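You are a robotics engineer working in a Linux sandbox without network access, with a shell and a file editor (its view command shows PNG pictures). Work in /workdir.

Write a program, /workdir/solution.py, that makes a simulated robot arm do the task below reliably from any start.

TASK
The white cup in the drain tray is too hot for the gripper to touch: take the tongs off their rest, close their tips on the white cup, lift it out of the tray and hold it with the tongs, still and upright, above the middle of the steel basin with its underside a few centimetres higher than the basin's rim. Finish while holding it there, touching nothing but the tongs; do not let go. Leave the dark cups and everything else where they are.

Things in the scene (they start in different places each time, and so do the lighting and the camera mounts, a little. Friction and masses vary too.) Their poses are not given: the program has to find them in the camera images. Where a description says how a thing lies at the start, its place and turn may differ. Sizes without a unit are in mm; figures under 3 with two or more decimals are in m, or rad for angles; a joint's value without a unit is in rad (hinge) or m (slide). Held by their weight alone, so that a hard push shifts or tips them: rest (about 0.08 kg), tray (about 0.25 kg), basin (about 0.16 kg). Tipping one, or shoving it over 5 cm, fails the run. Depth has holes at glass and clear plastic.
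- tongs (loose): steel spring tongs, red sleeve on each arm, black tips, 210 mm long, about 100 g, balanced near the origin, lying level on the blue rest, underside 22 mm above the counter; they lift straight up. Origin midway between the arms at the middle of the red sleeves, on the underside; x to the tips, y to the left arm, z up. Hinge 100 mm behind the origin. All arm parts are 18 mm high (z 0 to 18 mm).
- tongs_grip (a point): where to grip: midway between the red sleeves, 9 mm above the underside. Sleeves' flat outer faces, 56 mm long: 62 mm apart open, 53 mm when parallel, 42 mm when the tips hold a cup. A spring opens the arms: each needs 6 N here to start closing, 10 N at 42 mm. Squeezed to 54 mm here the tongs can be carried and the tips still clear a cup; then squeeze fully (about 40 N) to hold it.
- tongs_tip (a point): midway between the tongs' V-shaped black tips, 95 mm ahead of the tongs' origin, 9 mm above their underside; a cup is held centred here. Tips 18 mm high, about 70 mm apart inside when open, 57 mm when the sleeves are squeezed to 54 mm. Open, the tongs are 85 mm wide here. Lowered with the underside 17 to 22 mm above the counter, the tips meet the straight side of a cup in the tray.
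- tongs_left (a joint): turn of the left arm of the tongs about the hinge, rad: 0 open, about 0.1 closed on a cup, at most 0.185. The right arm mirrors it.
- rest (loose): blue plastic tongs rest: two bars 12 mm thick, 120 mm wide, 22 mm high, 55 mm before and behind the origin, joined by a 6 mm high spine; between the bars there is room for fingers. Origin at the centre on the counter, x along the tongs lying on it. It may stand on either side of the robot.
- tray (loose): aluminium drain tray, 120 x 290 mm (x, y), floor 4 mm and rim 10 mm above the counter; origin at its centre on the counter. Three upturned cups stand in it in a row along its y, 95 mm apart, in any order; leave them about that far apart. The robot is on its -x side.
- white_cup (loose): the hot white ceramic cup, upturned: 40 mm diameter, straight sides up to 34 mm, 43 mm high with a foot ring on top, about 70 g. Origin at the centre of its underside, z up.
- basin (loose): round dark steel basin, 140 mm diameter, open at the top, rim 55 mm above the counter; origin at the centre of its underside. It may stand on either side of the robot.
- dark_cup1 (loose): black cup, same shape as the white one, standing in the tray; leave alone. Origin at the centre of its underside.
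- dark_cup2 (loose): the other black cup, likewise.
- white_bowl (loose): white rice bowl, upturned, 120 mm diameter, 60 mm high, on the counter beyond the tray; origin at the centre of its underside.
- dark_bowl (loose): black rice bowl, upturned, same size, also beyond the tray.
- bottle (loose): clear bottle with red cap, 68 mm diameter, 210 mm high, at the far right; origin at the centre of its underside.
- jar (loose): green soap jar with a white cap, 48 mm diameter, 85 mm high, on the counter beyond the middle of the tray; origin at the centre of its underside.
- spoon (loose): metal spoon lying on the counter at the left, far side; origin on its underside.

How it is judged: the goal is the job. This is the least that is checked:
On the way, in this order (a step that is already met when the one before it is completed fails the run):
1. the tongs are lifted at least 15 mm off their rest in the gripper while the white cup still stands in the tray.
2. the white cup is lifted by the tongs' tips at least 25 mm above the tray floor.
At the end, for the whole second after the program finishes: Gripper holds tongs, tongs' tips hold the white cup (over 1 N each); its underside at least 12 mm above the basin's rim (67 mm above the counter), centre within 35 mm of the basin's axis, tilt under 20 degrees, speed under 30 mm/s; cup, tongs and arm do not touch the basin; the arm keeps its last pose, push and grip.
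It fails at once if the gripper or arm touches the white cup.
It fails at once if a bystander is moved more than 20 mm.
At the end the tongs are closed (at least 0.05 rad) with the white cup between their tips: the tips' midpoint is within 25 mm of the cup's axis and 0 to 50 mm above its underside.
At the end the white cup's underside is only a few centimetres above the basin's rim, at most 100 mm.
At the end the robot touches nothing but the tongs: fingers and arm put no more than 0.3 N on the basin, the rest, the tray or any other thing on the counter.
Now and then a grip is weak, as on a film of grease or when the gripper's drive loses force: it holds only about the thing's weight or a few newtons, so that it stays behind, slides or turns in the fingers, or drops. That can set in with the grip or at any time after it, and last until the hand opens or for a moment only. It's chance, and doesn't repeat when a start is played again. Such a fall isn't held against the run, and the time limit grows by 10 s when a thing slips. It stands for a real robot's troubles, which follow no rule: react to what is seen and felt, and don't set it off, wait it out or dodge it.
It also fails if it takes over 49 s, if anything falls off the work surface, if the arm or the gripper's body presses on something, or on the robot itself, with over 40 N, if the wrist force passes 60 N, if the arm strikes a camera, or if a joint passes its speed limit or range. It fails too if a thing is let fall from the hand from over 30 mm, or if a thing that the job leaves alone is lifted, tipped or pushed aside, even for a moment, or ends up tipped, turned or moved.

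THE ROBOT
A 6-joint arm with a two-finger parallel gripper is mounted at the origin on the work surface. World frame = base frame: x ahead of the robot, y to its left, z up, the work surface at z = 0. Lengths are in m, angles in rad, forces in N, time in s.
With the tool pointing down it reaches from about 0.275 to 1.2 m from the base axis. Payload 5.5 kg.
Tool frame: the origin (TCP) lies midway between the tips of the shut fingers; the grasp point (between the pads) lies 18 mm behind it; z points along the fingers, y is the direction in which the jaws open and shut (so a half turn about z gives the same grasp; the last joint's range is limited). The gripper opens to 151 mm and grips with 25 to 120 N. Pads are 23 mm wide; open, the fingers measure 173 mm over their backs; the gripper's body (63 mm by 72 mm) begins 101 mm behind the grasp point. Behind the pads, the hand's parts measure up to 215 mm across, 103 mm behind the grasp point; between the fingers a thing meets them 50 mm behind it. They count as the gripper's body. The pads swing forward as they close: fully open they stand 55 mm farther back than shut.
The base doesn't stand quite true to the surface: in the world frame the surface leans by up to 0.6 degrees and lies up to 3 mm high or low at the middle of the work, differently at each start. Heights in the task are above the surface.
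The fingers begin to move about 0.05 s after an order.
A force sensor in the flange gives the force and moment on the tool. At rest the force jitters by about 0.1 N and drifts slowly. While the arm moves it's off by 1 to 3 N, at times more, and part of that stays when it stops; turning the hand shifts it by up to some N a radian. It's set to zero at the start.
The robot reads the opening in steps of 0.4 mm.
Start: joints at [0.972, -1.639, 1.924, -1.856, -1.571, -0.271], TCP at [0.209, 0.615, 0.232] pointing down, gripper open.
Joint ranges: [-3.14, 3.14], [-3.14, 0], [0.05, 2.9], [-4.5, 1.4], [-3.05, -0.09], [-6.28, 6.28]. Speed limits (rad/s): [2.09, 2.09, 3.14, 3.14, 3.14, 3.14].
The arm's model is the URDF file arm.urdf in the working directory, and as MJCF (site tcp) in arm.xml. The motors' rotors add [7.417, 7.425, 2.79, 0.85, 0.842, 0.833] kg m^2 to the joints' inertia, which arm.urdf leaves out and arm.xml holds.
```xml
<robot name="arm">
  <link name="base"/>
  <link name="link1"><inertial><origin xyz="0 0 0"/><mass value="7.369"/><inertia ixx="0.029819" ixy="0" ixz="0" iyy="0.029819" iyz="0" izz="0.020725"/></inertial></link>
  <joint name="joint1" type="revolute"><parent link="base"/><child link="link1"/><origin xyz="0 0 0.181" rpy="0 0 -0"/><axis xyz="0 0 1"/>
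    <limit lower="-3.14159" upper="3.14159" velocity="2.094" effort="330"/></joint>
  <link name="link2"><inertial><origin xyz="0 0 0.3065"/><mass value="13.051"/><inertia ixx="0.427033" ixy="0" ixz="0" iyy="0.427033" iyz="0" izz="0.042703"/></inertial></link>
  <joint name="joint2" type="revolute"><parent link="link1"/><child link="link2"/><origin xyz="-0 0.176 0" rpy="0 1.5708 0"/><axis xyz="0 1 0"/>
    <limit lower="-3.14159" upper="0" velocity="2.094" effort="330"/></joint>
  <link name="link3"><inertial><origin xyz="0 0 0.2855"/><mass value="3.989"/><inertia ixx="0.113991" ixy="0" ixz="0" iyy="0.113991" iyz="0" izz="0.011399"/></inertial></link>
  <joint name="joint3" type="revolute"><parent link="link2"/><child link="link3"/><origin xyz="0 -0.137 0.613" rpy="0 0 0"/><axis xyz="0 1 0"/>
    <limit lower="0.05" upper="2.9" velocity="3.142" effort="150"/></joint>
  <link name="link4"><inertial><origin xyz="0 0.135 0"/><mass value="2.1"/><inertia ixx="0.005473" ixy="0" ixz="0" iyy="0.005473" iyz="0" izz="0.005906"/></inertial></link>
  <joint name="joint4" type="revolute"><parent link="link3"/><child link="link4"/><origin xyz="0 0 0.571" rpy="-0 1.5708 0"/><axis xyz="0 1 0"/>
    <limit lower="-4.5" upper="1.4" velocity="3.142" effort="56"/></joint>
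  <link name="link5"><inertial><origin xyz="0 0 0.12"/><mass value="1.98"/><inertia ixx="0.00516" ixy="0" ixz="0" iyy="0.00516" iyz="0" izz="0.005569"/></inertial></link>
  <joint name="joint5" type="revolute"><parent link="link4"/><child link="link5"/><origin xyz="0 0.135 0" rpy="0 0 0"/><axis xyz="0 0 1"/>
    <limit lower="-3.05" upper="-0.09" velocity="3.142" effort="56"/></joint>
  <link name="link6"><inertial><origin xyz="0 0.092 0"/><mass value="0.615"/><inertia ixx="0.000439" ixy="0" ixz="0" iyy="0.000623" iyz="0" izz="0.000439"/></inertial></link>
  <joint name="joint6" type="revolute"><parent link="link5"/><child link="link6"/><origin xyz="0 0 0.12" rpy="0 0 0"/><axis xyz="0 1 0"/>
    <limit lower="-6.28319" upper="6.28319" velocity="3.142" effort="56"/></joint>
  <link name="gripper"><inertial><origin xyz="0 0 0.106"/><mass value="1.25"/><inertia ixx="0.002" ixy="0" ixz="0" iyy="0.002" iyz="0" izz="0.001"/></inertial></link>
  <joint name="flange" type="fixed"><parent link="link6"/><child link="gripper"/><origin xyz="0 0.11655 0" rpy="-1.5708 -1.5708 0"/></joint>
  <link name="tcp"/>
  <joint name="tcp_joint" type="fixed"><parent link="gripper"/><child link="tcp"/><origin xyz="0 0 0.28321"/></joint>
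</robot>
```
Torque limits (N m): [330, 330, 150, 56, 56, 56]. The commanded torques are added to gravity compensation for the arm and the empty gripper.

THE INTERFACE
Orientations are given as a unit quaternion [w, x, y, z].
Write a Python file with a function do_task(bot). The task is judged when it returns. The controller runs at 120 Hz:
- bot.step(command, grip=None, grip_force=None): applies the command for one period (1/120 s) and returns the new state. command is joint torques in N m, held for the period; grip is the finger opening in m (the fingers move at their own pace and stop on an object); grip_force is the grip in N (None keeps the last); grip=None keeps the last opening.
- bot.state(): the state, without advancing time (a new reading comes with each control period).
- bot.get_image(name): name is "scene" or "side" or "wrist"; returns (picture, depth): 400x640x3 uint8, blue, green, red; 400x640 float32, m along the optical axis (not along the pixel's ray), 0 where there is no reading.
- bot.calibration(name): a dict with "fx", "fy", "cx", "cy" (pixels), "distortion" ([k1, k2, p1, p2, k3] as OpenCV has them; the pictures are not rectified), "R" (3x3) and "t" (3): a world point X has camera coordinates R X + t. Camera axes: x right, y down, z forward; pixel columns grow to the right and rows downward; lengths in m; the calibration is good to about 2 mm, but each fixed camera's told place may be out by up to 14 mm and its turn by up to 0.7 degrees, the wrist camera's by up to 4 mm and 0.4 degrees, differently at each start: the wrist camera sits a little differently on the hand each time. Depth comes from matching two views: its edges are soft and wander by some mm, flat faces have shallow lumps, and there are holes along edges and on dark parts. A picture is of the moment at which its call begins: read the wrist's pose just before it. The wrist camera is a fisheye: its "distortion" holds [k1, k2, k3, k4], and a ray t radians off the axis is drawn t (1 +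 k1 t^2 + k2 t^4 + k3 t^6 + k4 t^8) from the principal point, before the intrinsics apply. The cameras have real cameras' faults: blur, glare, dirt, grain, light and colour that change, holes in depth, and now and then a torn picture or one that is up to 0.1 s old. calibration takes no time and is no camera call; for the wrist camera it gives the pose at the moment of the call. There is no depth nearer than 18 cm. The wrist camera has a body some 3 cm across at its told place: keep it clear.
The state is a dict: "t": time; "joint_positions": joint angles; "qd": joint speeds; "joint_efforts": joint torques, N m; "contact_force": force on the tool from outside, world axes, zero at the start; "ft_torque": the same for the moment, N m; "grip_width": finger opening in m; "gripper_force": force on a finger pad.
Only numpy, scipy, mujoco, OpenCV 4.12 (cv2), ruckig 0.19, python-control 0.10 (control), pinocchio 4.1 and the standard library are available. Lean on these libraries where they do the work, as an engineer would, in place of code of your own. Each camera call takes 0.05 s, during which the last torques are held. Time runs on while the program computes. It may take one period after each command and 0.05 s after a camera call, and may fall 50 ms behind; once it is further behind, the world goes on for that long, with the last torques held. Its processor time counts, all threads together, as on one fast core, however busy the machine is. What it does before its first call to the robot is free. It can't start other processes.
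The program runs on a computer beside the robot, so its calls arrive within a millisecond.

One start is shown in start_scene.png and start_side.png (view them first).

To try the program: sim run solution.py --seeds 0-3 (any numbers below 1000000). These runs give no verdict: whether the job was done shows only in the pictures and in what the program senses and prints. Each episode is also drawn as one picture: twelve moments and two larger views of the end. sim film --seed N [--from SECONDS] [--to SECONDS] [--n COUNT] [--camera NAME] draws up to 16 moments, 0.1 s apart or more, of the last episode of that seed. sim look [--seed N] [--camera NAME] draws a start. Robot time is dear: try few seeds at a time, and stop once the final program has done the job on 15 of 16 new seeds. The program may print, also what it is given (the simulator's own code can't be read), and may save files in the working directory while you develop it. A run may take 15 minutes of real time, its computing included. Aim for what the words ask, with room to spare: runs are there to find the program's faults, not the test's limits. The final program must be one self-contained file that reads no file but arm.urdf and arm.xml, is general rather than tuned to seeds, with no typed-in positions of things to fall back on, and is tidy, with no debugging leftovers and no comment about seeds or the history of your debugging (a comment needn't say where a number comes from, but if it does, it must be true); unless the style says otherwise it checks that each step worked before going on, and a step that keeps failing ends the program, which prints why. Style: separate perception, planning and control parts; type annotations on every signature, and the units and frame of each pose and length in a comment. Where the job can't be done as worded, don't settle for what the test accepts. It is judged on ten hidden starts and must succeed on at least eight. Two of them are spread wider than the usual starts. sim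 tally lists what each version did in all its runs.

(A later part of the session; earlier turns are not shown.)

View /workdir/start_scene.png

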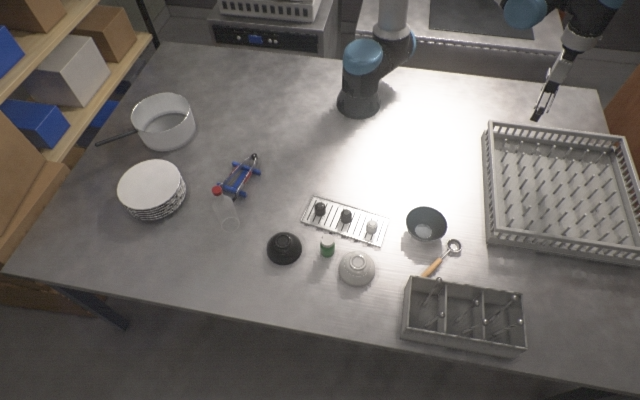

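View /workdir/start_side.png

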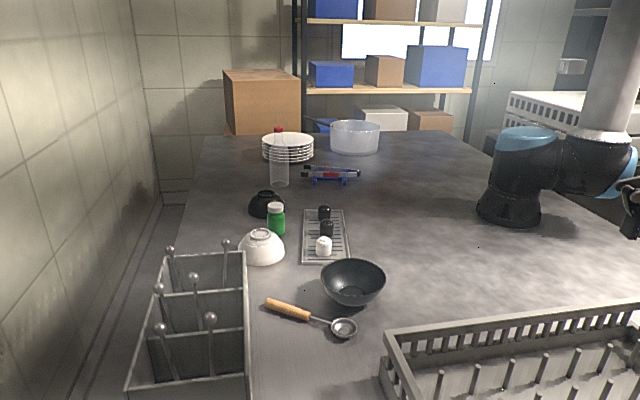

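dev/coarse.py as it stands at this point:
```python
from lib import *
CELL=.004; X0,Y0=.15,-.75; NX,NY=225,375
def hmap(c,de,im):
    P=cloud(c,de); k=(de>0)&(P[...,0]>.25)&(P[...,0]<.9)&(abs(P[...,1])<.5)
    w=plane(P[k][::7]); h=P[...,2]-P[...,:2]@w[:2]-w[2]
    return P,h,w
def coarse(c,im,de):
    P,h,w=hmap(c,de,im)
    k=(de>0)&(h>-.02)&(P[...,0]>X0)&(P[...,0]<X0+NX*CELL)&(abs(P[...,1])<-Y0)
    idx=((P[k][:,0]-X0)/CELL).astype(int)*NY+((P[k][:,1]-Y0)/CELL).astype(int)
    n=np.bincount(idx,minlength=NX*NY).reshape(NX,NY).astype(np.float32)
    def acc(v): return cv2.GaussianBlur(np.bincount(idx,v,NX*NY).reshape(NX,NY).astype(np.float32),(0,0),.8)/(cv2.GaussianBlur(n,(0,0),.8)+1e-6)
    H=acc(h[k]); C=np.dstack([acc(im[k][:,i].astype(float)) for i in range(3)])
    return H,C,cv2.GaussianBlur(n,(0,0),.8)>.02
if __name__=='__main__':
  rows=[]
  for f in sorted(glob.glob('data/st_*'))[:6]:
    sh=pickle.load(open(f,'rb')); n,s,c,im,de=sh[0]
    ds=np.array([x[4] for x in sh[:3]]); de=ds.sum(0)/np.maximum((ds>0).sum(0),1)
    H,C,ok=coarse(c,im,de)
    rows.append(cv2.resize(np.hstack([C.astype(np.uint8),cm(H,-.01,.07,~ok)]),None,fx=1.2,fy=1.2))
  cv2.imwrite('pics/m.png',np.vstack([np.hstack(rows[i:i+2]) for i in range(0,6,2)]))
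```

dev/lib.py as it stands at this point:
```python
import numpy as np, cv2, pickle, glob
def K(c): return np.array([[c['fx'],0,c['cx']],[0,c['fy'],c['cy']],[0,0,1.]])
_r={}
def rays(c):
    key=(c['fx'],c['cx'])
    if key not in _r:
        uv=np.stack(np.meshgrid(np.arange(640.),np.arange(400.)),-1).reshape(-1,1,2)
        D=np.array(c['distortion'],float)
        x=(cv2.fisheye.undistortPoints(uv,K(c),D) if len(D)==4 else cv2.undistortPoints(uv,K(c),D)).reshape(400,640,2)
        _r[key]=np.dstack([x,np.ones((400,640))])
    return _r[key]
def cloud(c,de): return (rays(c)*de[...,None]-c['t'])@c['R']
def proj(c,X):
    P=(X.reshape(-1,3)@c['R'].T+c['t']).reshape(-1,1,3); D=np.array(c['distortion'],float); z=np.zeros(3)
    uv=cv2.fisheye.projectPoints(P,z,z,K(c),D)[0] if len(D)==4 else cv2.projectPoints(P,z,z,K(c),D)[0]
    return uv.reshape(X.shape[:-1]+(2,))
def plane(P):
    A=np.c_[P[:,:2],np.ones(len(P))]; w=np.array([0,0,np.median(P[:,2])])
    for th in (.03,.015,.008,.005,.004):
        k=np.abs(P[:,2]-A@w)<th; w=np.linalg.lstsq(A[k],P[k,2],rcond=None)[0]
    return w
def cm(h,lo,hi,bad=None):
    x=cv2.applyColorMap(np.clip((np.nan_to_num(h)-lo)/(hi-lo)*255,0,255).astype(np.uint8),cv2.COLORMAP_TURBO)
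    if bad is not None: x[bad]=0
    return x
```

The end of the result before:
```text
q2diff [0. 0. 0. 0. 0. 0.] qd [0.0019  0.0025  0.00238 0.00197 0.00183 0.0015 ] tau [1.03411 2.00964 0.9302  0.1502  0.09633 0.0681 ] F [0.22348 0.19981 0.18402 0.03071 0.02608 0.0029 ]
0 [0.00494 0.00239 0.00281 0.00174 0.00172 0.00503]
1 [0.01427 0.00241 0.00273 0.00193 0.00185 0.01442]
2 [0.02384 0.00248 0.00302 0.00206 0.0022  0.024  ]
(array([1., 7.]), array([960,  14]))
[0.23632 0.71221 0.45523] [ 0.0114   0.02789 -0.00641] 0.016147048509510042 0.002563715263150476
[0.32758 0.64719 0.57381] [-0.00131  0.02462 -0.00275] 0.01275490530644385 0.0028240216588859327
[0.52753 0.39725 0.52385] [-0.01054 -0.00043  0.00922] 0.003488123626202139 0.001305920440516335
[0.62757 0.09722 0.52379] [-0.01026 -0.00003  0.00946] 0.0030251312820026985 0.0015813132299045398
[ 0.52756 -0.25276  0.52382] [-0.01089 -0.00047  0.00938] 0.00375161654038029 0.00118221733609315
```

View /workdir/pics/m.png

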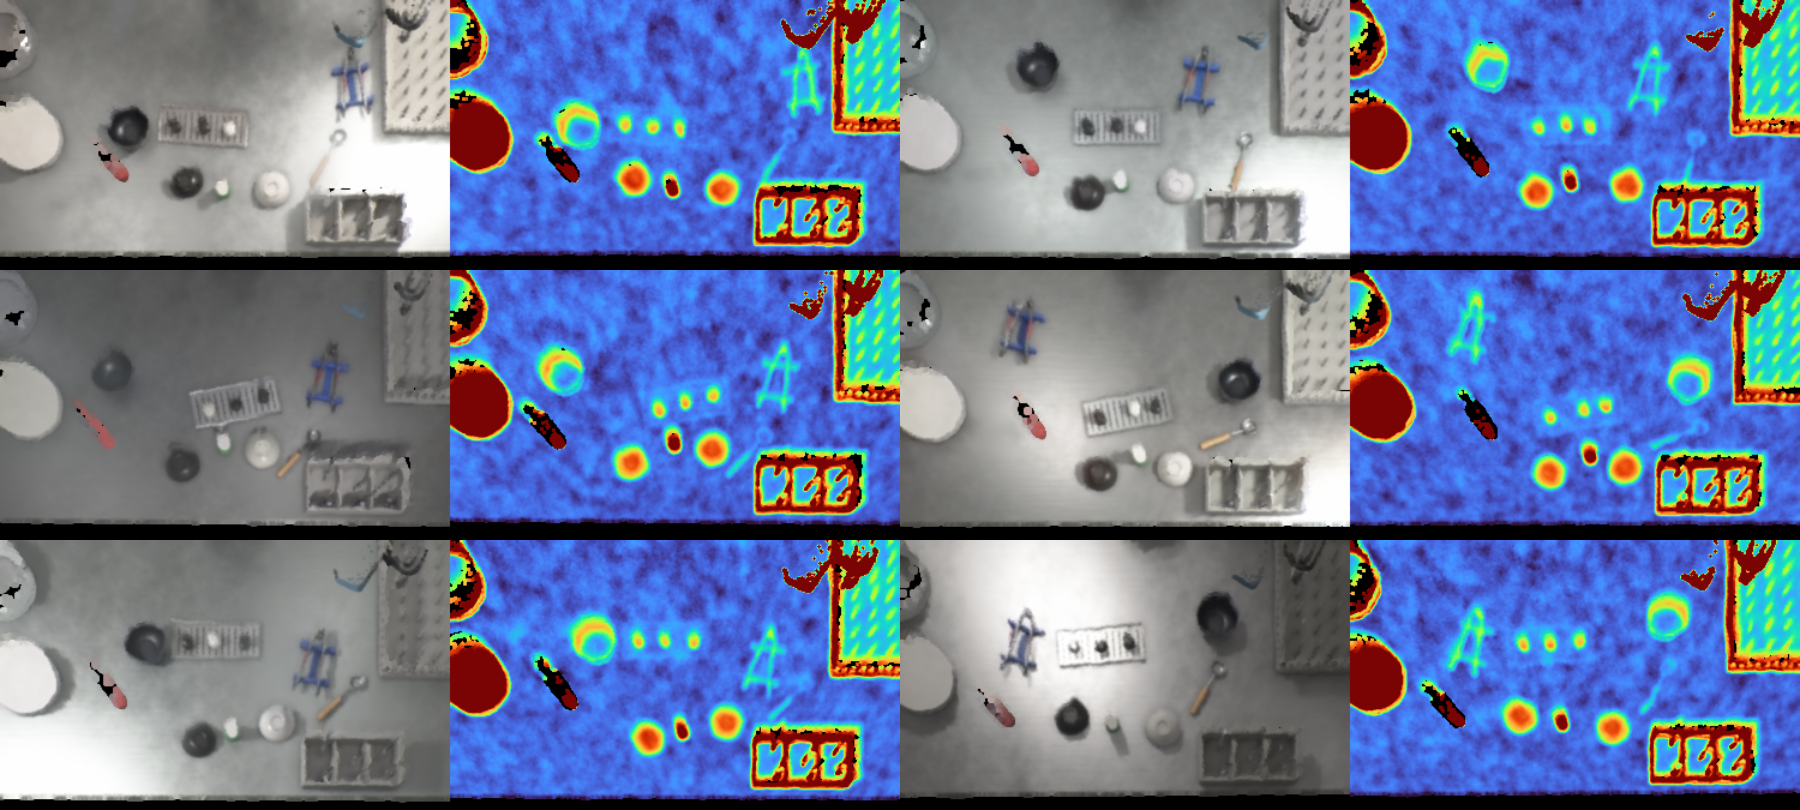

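```bash
cd /workdir; cat > dev/coarse2.py <<'EOF'
from coarse import *
from itertools import combinations
from scipy import ndimage
import time
def radial(R):
    n=int(R/CELL); a=np.arange(-n,n+1)*CELL; return np.hypot(*np.meshgrid(a,a))
def mean(img,mask): return cv2.filter2D(img,-1,(mask/mask.sum()).astype(np.float32))
def xy(i,j): return np.array([X0+(i+.5)*CELL,Y0+(j+.5)*CELL])
for f in sorted(glob.glob('data/st_*')):
    sh=pickle.load(open(f,'rb')); n,s,c,im,de=sh[0]
    ds=np.array([x[4] for x in sh[:3]]); de=ds.sum(0)/np.maximum((ds>0).sum(0),1)
    t=time.time()
    H,C,ok=coarse(c,im,de); H=np.clip(H,-.01,.12)
    r=radial(.046)
    core=mean(H,r<.012); ring=cv2.dilate(cv2.GaussianBlur(H,(0,0),1),((r>.036)&(r<.044)).astype(np.uint8))
    sc=np.where(core<.05,core-np.sqrt(mean(H*H,(r>.032)&(r<.046))),0)
    pk=np.argwhere((sc==ndimage.maximum_filter(sc,11))&(sc>.01))
    print(f,sorted([(round(float(sc[i,j])*1000),)+tuple(xy(i,j).round(2).tolist()) for i,j in pk])[::-1][:6])
    r=radial(.09)
    rim=mean(np.minimum(H,.04),(r>.05)&(r<.068)); inner=mean(H,r<.025); out=mean(H,(r>.08)&(r<.09))
    sb=rim-np.abs(inner)-out
    pk=np.argwhere((sb==ndimage.maximum_filter(sb,25))&(sb>-.003))
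    print('   basin',sorted([(round(float(sb[i,j])*1000),)+tuple(xy(i,j).round(2).tolist()) for i,j in pk])[::-1][:3])
    blue=(C[...,0]-np.maximum(C[...,1],C[...,2]))/(C.sum(2)/3+20); blue=np.where((H<.05)&ok,blue-np.median(blue[ok]),0).astype(np.float32)
    sr=mean(np.maximum(blue,0),r<.075)
    pk=np.argwhere((sr==ndimage.maximum_filter(sr,35))&(sr>.002))
    print('   rest',sorted([(round(float(sr[i,j])*1000),)+tuple(xy(i,j).round(2).tolist()) for i,j in pk])[::-1][:3],time.time()-t)
EOF
python3 dev/coarse2.py
```

```text
data/st_1315588.pkl [(37, 0.18, 0.46), (35, 0.58, 0.02), (35, 0.58, -0.07), (35, 0.56, -0.16), (22, 0.64, -0.41), (22, 0.57, -0.38)]
   basin [(18, 0.58, -0.32), (14, 0.24, 0.43), (7, 0.56, -0.22)]
   rest [(104, 0.43, 0.42), (39, 0.57, -0.34), (29, 0.72, 0.66)] 0.08364152908325195
data/st_1412510.pkl [(37, 0.2, 0.46), (36, 0.57, -0.03), (33, 0.58, -0.12), (32, 0.57, 0.05), (26, 0.59, -0.4), (23, 0.88, 0.26)]
   basin [(15, 0.38, -0.29), (11, 0.72, -0.36), (9, 0.74, 0.03)]
   rest [(163, 0.42, 0.25), (58, 0.37, -0.3), (15, 0.57, -0.04)] 0.04897785186767578
data/st_1525057.pkl [(38, 0.59, 0.04), (37, 0.62, -0.05), (36, 0.57, 0.13), (23, 0.46, -0.33), (22, 0.48, -0.43), (20, 0.87, 0.28)]
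   basin [(15, 0.5, -0.37), (8, 0.58, 0.08), (7, 0.72, 0.04)]
   rest [(162, 0.52, 0.34), (26, 0.5, -0.37), (19, 0.23, -0.75)] 0.04815483093261719
data/st_1549754.pkl [(37, 0.6, 0.1), (36, 0.64, -0.08), (33, 0.62, 0.03), (25, 0.56, -0.37), (24, 0.25, -0.32), (23, 0.87, 0.28)]
   basin [(18, 0.52, 0.38), (12, 0.64, -0.26), (7, 0.62, -0.03)]
   rest [(136, 0.36, -0.33), (52, 0.51, 0.39), (23, 0.92, 0.71)] 0.05099034309387207
data/st_1594358.pkl [(35, 0.49, 0.06), (34, 0.56, -0.44), (34, 0.49, -0.12), (32, 0.48, -0.04), (23, 0.89, 0.27), (23, 0.8, 0.01)]
   basin [(14, 0.49, -0.26), (10, 0.25, 0.42), (8, 0.47, 0.02)]
   rest [(109, 0.56, 0.3), (39, 0.5, -0.26), (13, 0.92, -0.61)] 0.048239707946777344
data/st_1602475.pkl [(37, 0.5, -0.08), (37, 0.5, -0.17), (34, 0.49, 0.02), (22, 0.39, 0.36), (21, 0.89, 0.26), (21, 0.77, -0.06)]
   basin [(19, 0.41, 0.31), (10, 0.24, 0.41), (8, 0.47, -0.04)]
   rest [(81, 0.5, -0.34), (52, 0.4, 0.32), (9, 0.76, -0.19)] 0.04849386215209961
data/st_1781781.pkl [(41, 0.59, -0.4), (37, 0.61, 0.06), (36, 0.63, -0.04), (34, 0.64, -0.13), (22, 0.88, 0.27), (21, 0.42, 0.46)]
   basin [(18, 0.43, 0.4), (8, 0.7, -0.38), (8, 0.65, -0.3)]
   rest [(67, 0.45, -0.26), (21, 0.4, 0.44), (11, 0.93, -0.21)] 0.04644513130187988
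data/st_1821476.pkl [(37, 0.63, -0.15), (35, 0.66, 0.04), (35, 0.65, -0.03), (24, 0.91, 0.26), (24, 0.79, -0.04), (23, 0.79, -0.01)]
   basin [(18, 0.59, 0.37), (8, 0.77, -0.39), (8, 0.74, -0.29)]
   rest [(116, 0.48, -0.36), (58, 0.59, 0.38), (33, 0.42, 0.15)] 0.04623842239379883
data/st_1909407.pkl [(37, 0.69, 0.08), (37, 0.66, -0.1), (36, 0.69, -0.01), (27, 0.58, -0.35), (22, 0.46, 0.3), (21, 0.86, 0.04)]
   basin [(16, 0.47, 0.24), (10, 0.86, 0.02), (8, 0.86, 0.1)]
   rest [(132, 0.45, -0.24), (15, 0.4, -0.61), (10, 0.46, 0.26)] 0.045979976654052734
data/st_1999181.pkl [(40, 0.68, -0.02), (39, 0.69, 0.09), (36, 0.67, -0.1), (29, 0.18, 0.45), (26, 0.59, -0.44), (23, 0.89, 0.26)]
   basin [(19, 0.41, -0.33), (10, 0.68, 0.03), (9, 0.64, -0.33)]
   rest [(184, 0.48, 0.39), (46, 0.4, -0.34), (13, 0.22, -0.74)] 0.047318458557128906
data/st_2023462.pkl [(36, 0.65, -0.1), (35, 0.65, 0.08), (35, 0.65, -0.02), (31, 0.63, -0.35), (24, 0.89, 0.25), (22, 0.53, -0.47)]
   basin [(17, 0.52, -0.41), (9, 0.73, -0.33), (8, 0.68, -0.25)]
   rest [(165, 0.48, 0.29), (32, 0.52, -0.43), (18, 0.39, -0.61)] 0.04810595512390137
data/st_2057179.pkl [(33, 0.54, 0.2), (32, 0.52, 0.01), (31, 0.54, 0.1), (25, 0.89, 0.26), (24, 0.78, 0.0), (23, 0.37, 0.31)]
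   basin [(12, 0.4, 0.36), (9, 0.73, -0.35), (8, 0.66, -0.29)]
   rest [(55, 0.44, -0.3), (23, 0.39, 0.38), (19, 0.81, -0.75)] 0.04758882522583008
/workdir/dev/coarse2.py:16: RuntimeWarning: invalid value encountered in sqrt
  sc=np.where(core<.05,core-np.sqrt(mean(H*H,(r>.032)&(r<.046))),0)
```

```bash
cd /workdir; cat > dev/ex3.py <<'EOF'
import numpy as np, mujoco, pickle, time, cv2, ruckig, pinocchio as pin
from itertools import combinations
from scipy import ndimage
EOF
sed -n '2,$p' dev/lib.py >> dev/ex3.py
sed -n '2,/^if __name__/p' dev/coarse.py | sed '$d' >> dev/ex3.py
cat >> dev/ex3.py <<'EOF'
m=mujoco.MjModel.from_xml_path('arm.xml'); d=mujoco.MjData(m); m.opt.gravity[:]=0
m.opt.disableflags|=mujoco.mjtDisableBit.mjDSBL_CONSTRAINT
DT=1/120
def radial(R):
    n=int(R/CELL); a=np.arange(-n,n+1)*CELL; return np.hypot(*np.meshgrid(a,a))
def mean(img,mask): return cv2.filter2D(img,-1,(mask/mask.sum()).astype(np.float32))
def xy(i,j): return np.array([X0+(i+.5)*CELL,Y0+(j+.5)*CELL])
def find(c,im,de):
    H,C,ok=coarse(c,im,de); H=np.clip(H,-.01,.12)
    r=radial(.046); core=mean(H,r<.012)
    sc=np.where(core<.05,core-np.sqrt(np.abs(mean(H*H,(r>.032)&(r<.046)))),0)
    pk=[xy(*p) for p in np.argwhere((sc==ndimage.maximum_filter(sc,11))&(sc>.027))]
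    best=min(((abs(np.linalg.norm(a-b)-.19)+np.linalg.norm((a+b)/2-c_),tuple((a+b)/2)) for a,b in combinations(pk,2) for c_ in pk))
    r=radial(.09)
    sb=mean(np.minimum(H,.04),(r>.05)&(r<.068))-np.abs(mean(H,r<.025))-mean(H,(r>.08)&(r<.09))
    g=np.log(C.mean(2)+5).astype(np.float32); sb=np.maximum(sb,0)*(mean(g,r>.08)-mean(g,r<.065))
    blue=(C[...,0]-np.maximum(C[...,1],C[...,2]))/(C.sum(2)/3+20); blue=np.where((H<.05)&ok,blue-np.median(blue[ok]),0).astype(np.float32)
    sr=mean(np.maximum(blue,0),r<.075)
    am=lambda s:xy(*np.unravel_index(s.argmax(),s.shape))
    return np.array(best[1]),am(sb),am(sr)
def fk(q):
    d.qpos[:]=q; mujoco.mj_kinematics(m,d); return d.site_xpos[0].copy(), d.site_xmat[0].reshape(3,3).copy()
def ik(p,R,q):
    q=q.copy(); J=np.zeros((6,6))
    for i in range(100):
        p0,R0=fk(q); mujoco.mj_comPos(m,d); mujoco.mj_jacSite(m,d,J[:3],J[3:],0)
        e=np.r_[p-p0,pin.log3(R@R0.T)]
        if np.abs(e).max()<1e-7: break
        dq=np.linalg.solve(J,e); q+=dq*min(1,0.3/np.abs(dq).max())
    return q
def Rz(y): return np.array([[np.cos(y),np.sin(y),0],[np.sin(y),-np.cos(y),0],[0,0,-1]])
def do_task(bot):
    q=np.array(bot.state()['joint_positions'])
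    shots=[];log=[];I=np.zeros(6)
    def shot(n,tag):
        s=bot.state(); c=bot.calibration(n); im,de=bot.get_image(n); shots.append((tag,s,c,im,de))
    def step(qr,vr,ar,g=None):
        s=bot.state(); qq=np.array(s['joint_positions']); v=np.array(s['qd'])
        e=qr-qq; I[:]+=e*DT
        d.qpos[:]=qq; d.qvel[:]=vr; d.qacc[:]=ar+900*e+54*(vr-v)+4000*I
        mujoco.mj_inverse(m,d); tau=d.qfrc_inverse.copy()
        log.append(np.r_[s['t'],qr,qq,v,tau,s['contact_force'],s['ft_torque'],s['grip_width'],s['gripper_force'],vr,ar])
        bot.step(tau,g)
    def move(q0,q1,g=None):
        T=max(.7,np.abs((q1-q0)/[1,1,1.3,1.3,1.3,1.3]).max()*1.5)
        n=int(T/DT)
        for i in range(n+24):
            u=min(1,i/n); D=q1-q0
            step(q0+D*(10*u**3-15*u**4+6*u**5),D*(30*u**2-60*u**3+30*u**4)/T,D*(60*u-180*u**2+120*u**3)/T/T,g)
    for i in range(3): shot('scene','scene'); bot.step(np.zeros(6))
    ds=np.array([x[4] for x in shots]); de=ds.sum(0)/np.maximum((ds>0).sum(0),1)
    tray,basin,rest=find(shots[0][2],shots[0][3],de); print(tray,basin,rest,bot.state()['t'])
    for tag,P,z,yaw,off in (('trayA',tray,.24,.8,.03),('basin',basin,.24,0,.04),('trayB',tray,.24,-.8,.03),('trayC',tray,.13,0,.05),('trayD',tray,.24,0,.03),('tongsA',rest,.24,0,0),('tongsB',rest,.11,0,0)):
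        R=Rz(yaw); q1=ik(np.r_[P,z]-off*R[:,0],R,q); move(q,q1); q=q1
        for k in range(2):
            shot('wrist',tag)
            for k in range(4): step(q,0*q,0*q)
    name='data/ex3_%d.pkl'%int(abs(shots[0][2]['t'][0])*1e7); print(name)
    pickle.dump((shots,np.array(log)),open(name,'wb'))
EOF
sim run dev/ex3.py --seeds 3-6 | grep -v -e printed -e drawn
cat > dev/v4.py <<'EOF'
from lib import *
for k,f in enumerate(sorted(glob.glob('data/ex3_*'))):
    shots,log=pickle.load(open(f,'rb')); rows=[]
    for n,s,c,im,de in shots[3::2]:
        P=cloud(c,de); cp=-c['R'].T@c['t']; w=plane(P[(de>.2)&(P[...,2]<.02)]); h=P[...,2]-P[...,:2]@w[:2]-w[2]
        print(n,cp.round(3),w.round(4),round(w@[.6,0,1],4))
        if n in('basin','trayC','tongsA','tongsB'): rows.append(np.hstack([im[:300],cm(h,-.01,.06,de==0)[:300]]))
    cv2.imwrite(f'pics/m{k}.png',np.vstack(rows))
EOF
python3 dev/v4.py
```

View /workdir/pics/m0.png

View /workdir/pics/m3.png

```text
seed 3: ran (12.56 s, 0.14 s of it while the program computed)
  peaks (forces smoothed over 0.04 s; joint_speed as a share of its limit): {'wrist_N': 4.67, 'joint_speed': 0.6}
    [ 0.68  -0.008] [ 0.408 -0.332] [0.476 0.388] 0.2667
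    data/ex3_1999181.pkl
seed 4: ran (12.41 s, 0.09 s of it while the program computed)
  peaks (forces smoothed over 0.04 s; joint_speed as a share of its limit): {'wrist_N': 5.11, 'joint_speed': 0.6}
    [ 0.626 -0.034] [0.432 0.404] [ 0.452 -0.26 ] 0.2667
    data/ex3_1781781.pkl
seed 5: ran (12.0 s, 0.1 s of it while the program computed)
  peaks (forces smoothed over 0.04 s; joint_speed as a share of its limit): {'wrist_N': 5.62, 'joint_speed': 0.6}
    [ 0.65  -0.014] [ 0.52  -0.412] [0.484 0.292] 0.275
    data/ex3_2023462.pkl
seed 6: ran (12.15 s, 0.1 s of it while the program computed)
  peaks (forces smoothed over 0.04 s; joint_speed as a share of its limit): {'wrist_N': 4.96, 'joint_speed': 0.6}
    [ 0.646 -0.052] [0.588 0.368] [ 0.476 -0.36 ] 0.275
    data/ex3_1821476.pkl
4 run
trayA [0.671 0.02  0.464] [-0.0067  0.0002  0.0044] 0.0003
basin [0.493 0.409 0.464] [ 0.0017  0.0189 -0.0037] -0.0026
trayB [ 0.679 -0.081  0.464] [-0.0041 -0.0007  0.0027] 0.0002
trayC [ 0.677 -0.029  0.354] [-0.0022 -0.0002  0.0022] 0.0009
trayD [ 0.697 -0.029  0.464] [-0.0057  0.0003  0.0037] 0.0003
tongsA [ 0.552 -0.255  0.464] [-0.0063  0.0005  0.0042] 0.0005
tongsB [ 0.553 -0.255  0.334] [-0.0061  0.0008  0.0044] 0.0008
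trayA [0.691 0.002 0.464] [-0.0087  0.0038  0.014 ] 0.0087
basin [0.649 0.373 0.464] [-0.0067  0.0035  0.0117] 0.0077
trayB [ 0.699 -0.099  0.464] [-0.0049  0.0034  0.0116] 0.0086
trayC [ 0.697 -0.047  0.354] [-0.0047  0.0043  0.0114] 0.0086
trayD [ 0.717 -0.047  0.464] [-0.0069  0.0044  0.0129] 0.0087
tongsA [ 0.577 -0.355  0.464] [-0.0069  0.005   0.0136] 0.0095
tongsB [ 0.577 -0.355  0.334] [-0.0063  0.0054  0.0129] 0.0091
trayA [0.725 0.046 0.464] [ 0.0079  0.0058 -0.0039] 0.0008
basin [ 0.468 -0.327  0.464] [ 0.0089  0.0062 -0.0042] 0.0012
trayB [ 0.733 -0.055  0.464] [ 0.0129  0.0054 -0.0073] 0.0005
trayC [ 0.731 -0.003  0.354] [ 0.0122  0.0065 -0.0065] 0.0009
trayD [ 0.751 -0.003  0.464] [ 0.0099  0.0066 -0.0053] 0.0006
tongsA [0.577 0.393 0.464] [ 0.0076  0.0088 -0.0064] -0.0018
tongsB [0.577 0.393 0.334] [ 0.0087  0.0068 -0.0066] -0.0014
trayA [0.695 0.04  0.464] [ 0.0025  0.0106 -0.0019] -0.0005
basin [ 0.58  -0.407  0.464] [ 0.0018  0.0081 -0.0018] -0.0007
trayB [ 0.703 -0.061  0.464] [ 0.0014  0.0065 -0.0013] -0.0004
trayC [ 0.701 -0.009  0.354] [ 0.0056  0.0077 -0.0037] -0.0003
trayD [ 0.721 -0.009  0.464] [ 0.0024  0.0079 -0.0019] -0.0005
tongsA [0.584 0.297 0.464] [ 0.0027  0.0073 -0.0016] -0.0
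tongsB [0.585 0.297 0.334] [ 0.0029  0.0073 -0.0021] -0.0003
```

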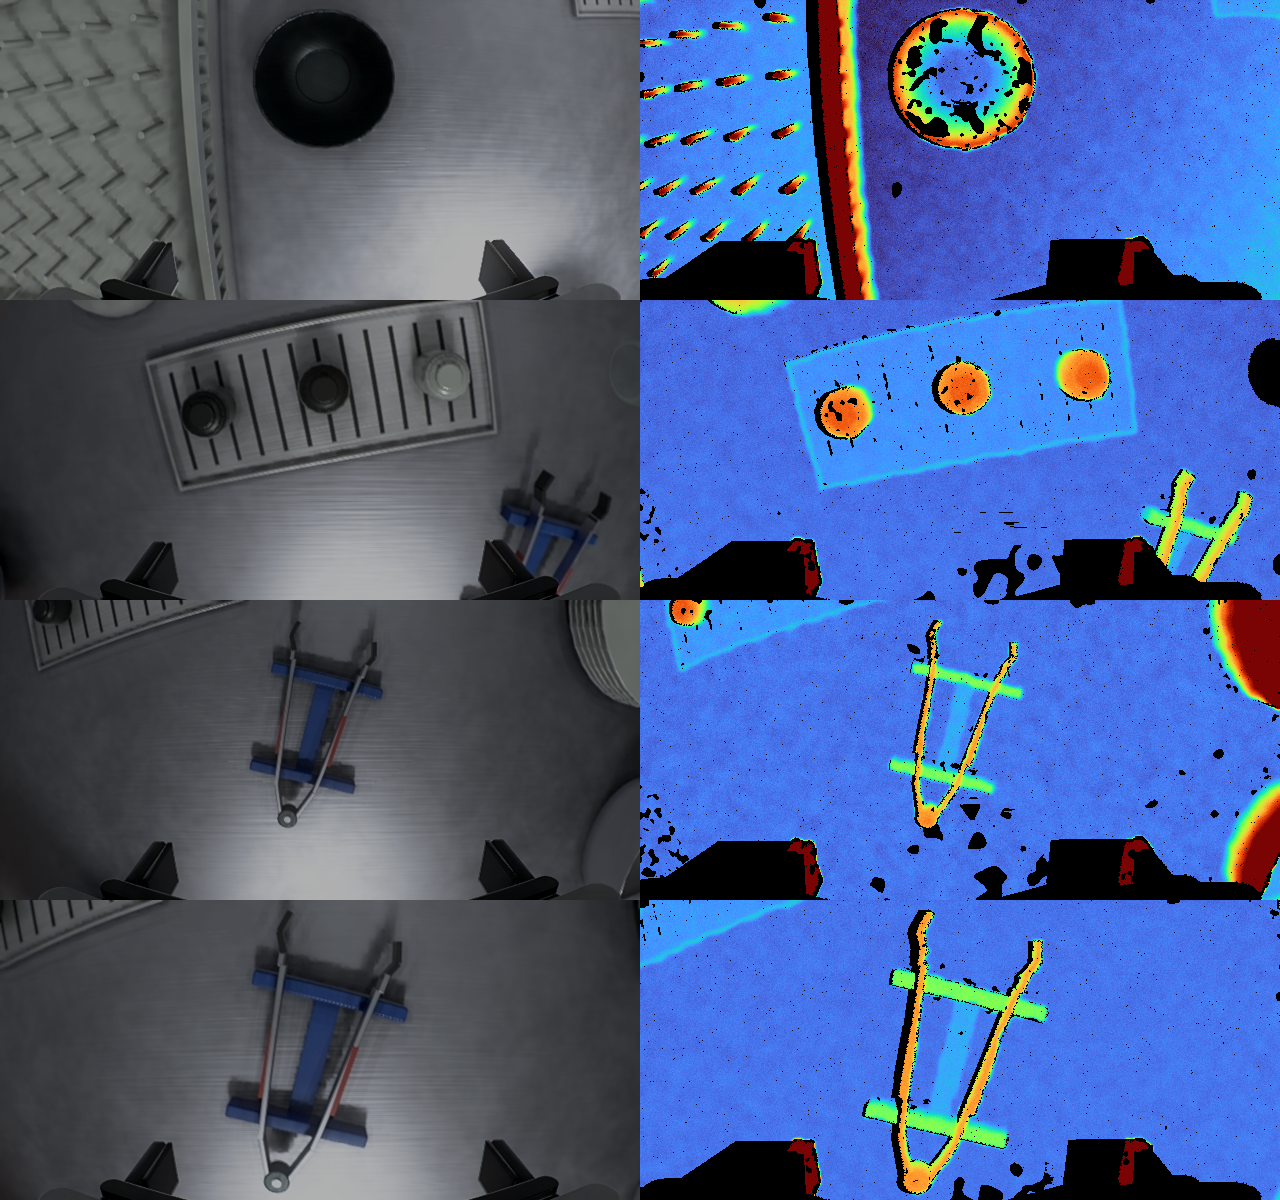

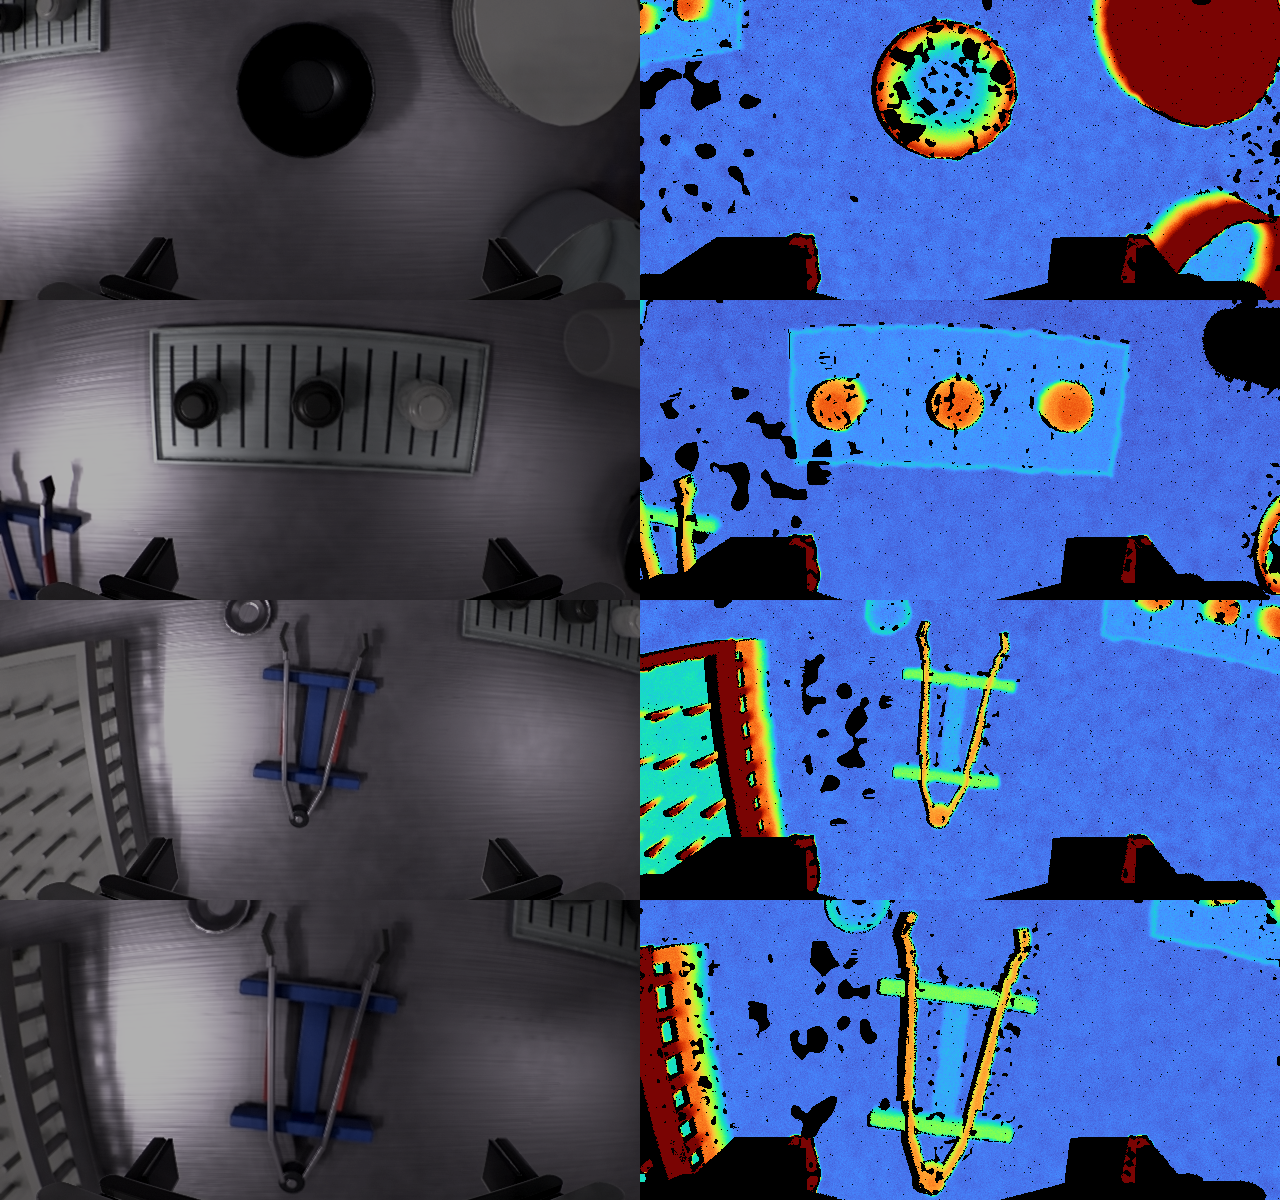

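```bash
cd /workdir; cat > dev/v5.py <<'EOF'
from lib import *
from scipy.optimize import least_squares
from scipy.spatial import cKDTree
arm=np.array([[-100,0],[-75,17],[80,38],[95,41],[110,37]])/1000.
def dense(a): return np.vstack([np.linspace(a[i],a[i+1],int(np.linalg.norm(a[i+1]-a[i])/.0005)) for i in range(len(a)-1)])
M=dense(arm); M=np.vstack([M,M*[1,-1]]); T=cKDTree(M)
out=[]
for k,f in enumerate(sorted(glob.glob('data/ex3_*'))):
    shots,log=pickle.load(open(f,'rb'))
    n,s,c,im,de=shots[-1]
    P=cloud(c,de); cp=-c['R'].T@c['t']; w=plane(P[(de>.2)&(P[...,2]<.02)]); h=P[...,2]-P[...,:2]@w[:2]-w[2]
    c0=cp[:2]-[.1,0]
    k_=(de>0)&(h>.033)&(h<.05)&(abs(P[...,1]-c0[1])<.075)&(abs(P[...,0]-c0[0])<.14); Q=P[k_][:,:2]
    def loc(p,Q): cs,sn=np.cos(p[2]),np.sin(p[2]); return (Q-p[:2])@np.array([[cs,-sn],[sn,cs]])
    p=min((least_squares(lambda p:T.query(loc(p,Q[::3]))[0],[*c0,y],loss='cauchy',f_scale=.003) for y in(-.3,0,.3)),key=lambda r:r.cost).x
    print(p,np.percentile(h[k_],[25,50,75,95]))
    g=np.stack(np.meshgrid(np.arange(-.125,.125,.00025),np.arange(.055,-.055,-.00025)),-1)
    cs,sn=np.cos(p[2]),np.sin(p[2]); W=g@np.array([[cs,sn],[-sn,cs]])+p[:2]
    X=np.dstack([W,W@w[:2]+w[2]+.040]); uv=proj(c,X).astype(np.float32)
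    a=cv2.remap(im,uv[...,0],uv[...,1],cv2.INTER_CUBIC); a=(255*(a/255.)**.55).astype(np.uint8)
    b=cv2.remap(cm(h,-.01,.06,de==0),uv[...,0],uv[...,1],cv2.INTER_NEAREST)
    for I in (a,b):
        I[::40,:]//=2; I[:,20::40]//=2; I[220]=255; I[:,500]=255
    out.append(np.hstack([a,b]))
cv2.imwrite('pics/m.png',np.vstack(out))
EOF
python3 dev/v5.py
```

View /workdir/pics/m.png

```text
[ 0.45946056 -0.24367603 -0.26002716] [0.03723129 0.03893661 0.03986518 0.04085364]
[ 0.46168644 -0.36344782 -0.14936722] [0.03692807 0.03873517 0.03966082 0.04073649]
[0.47241419 0.39212644 0.0410719 ] [0.03753001 0.03897766 0.03985882 0.04092995]
[ 0.49433954  0.30684506 -0.14008379] [0.03698402 0.03872312 0.03967139 0.04086154]
```

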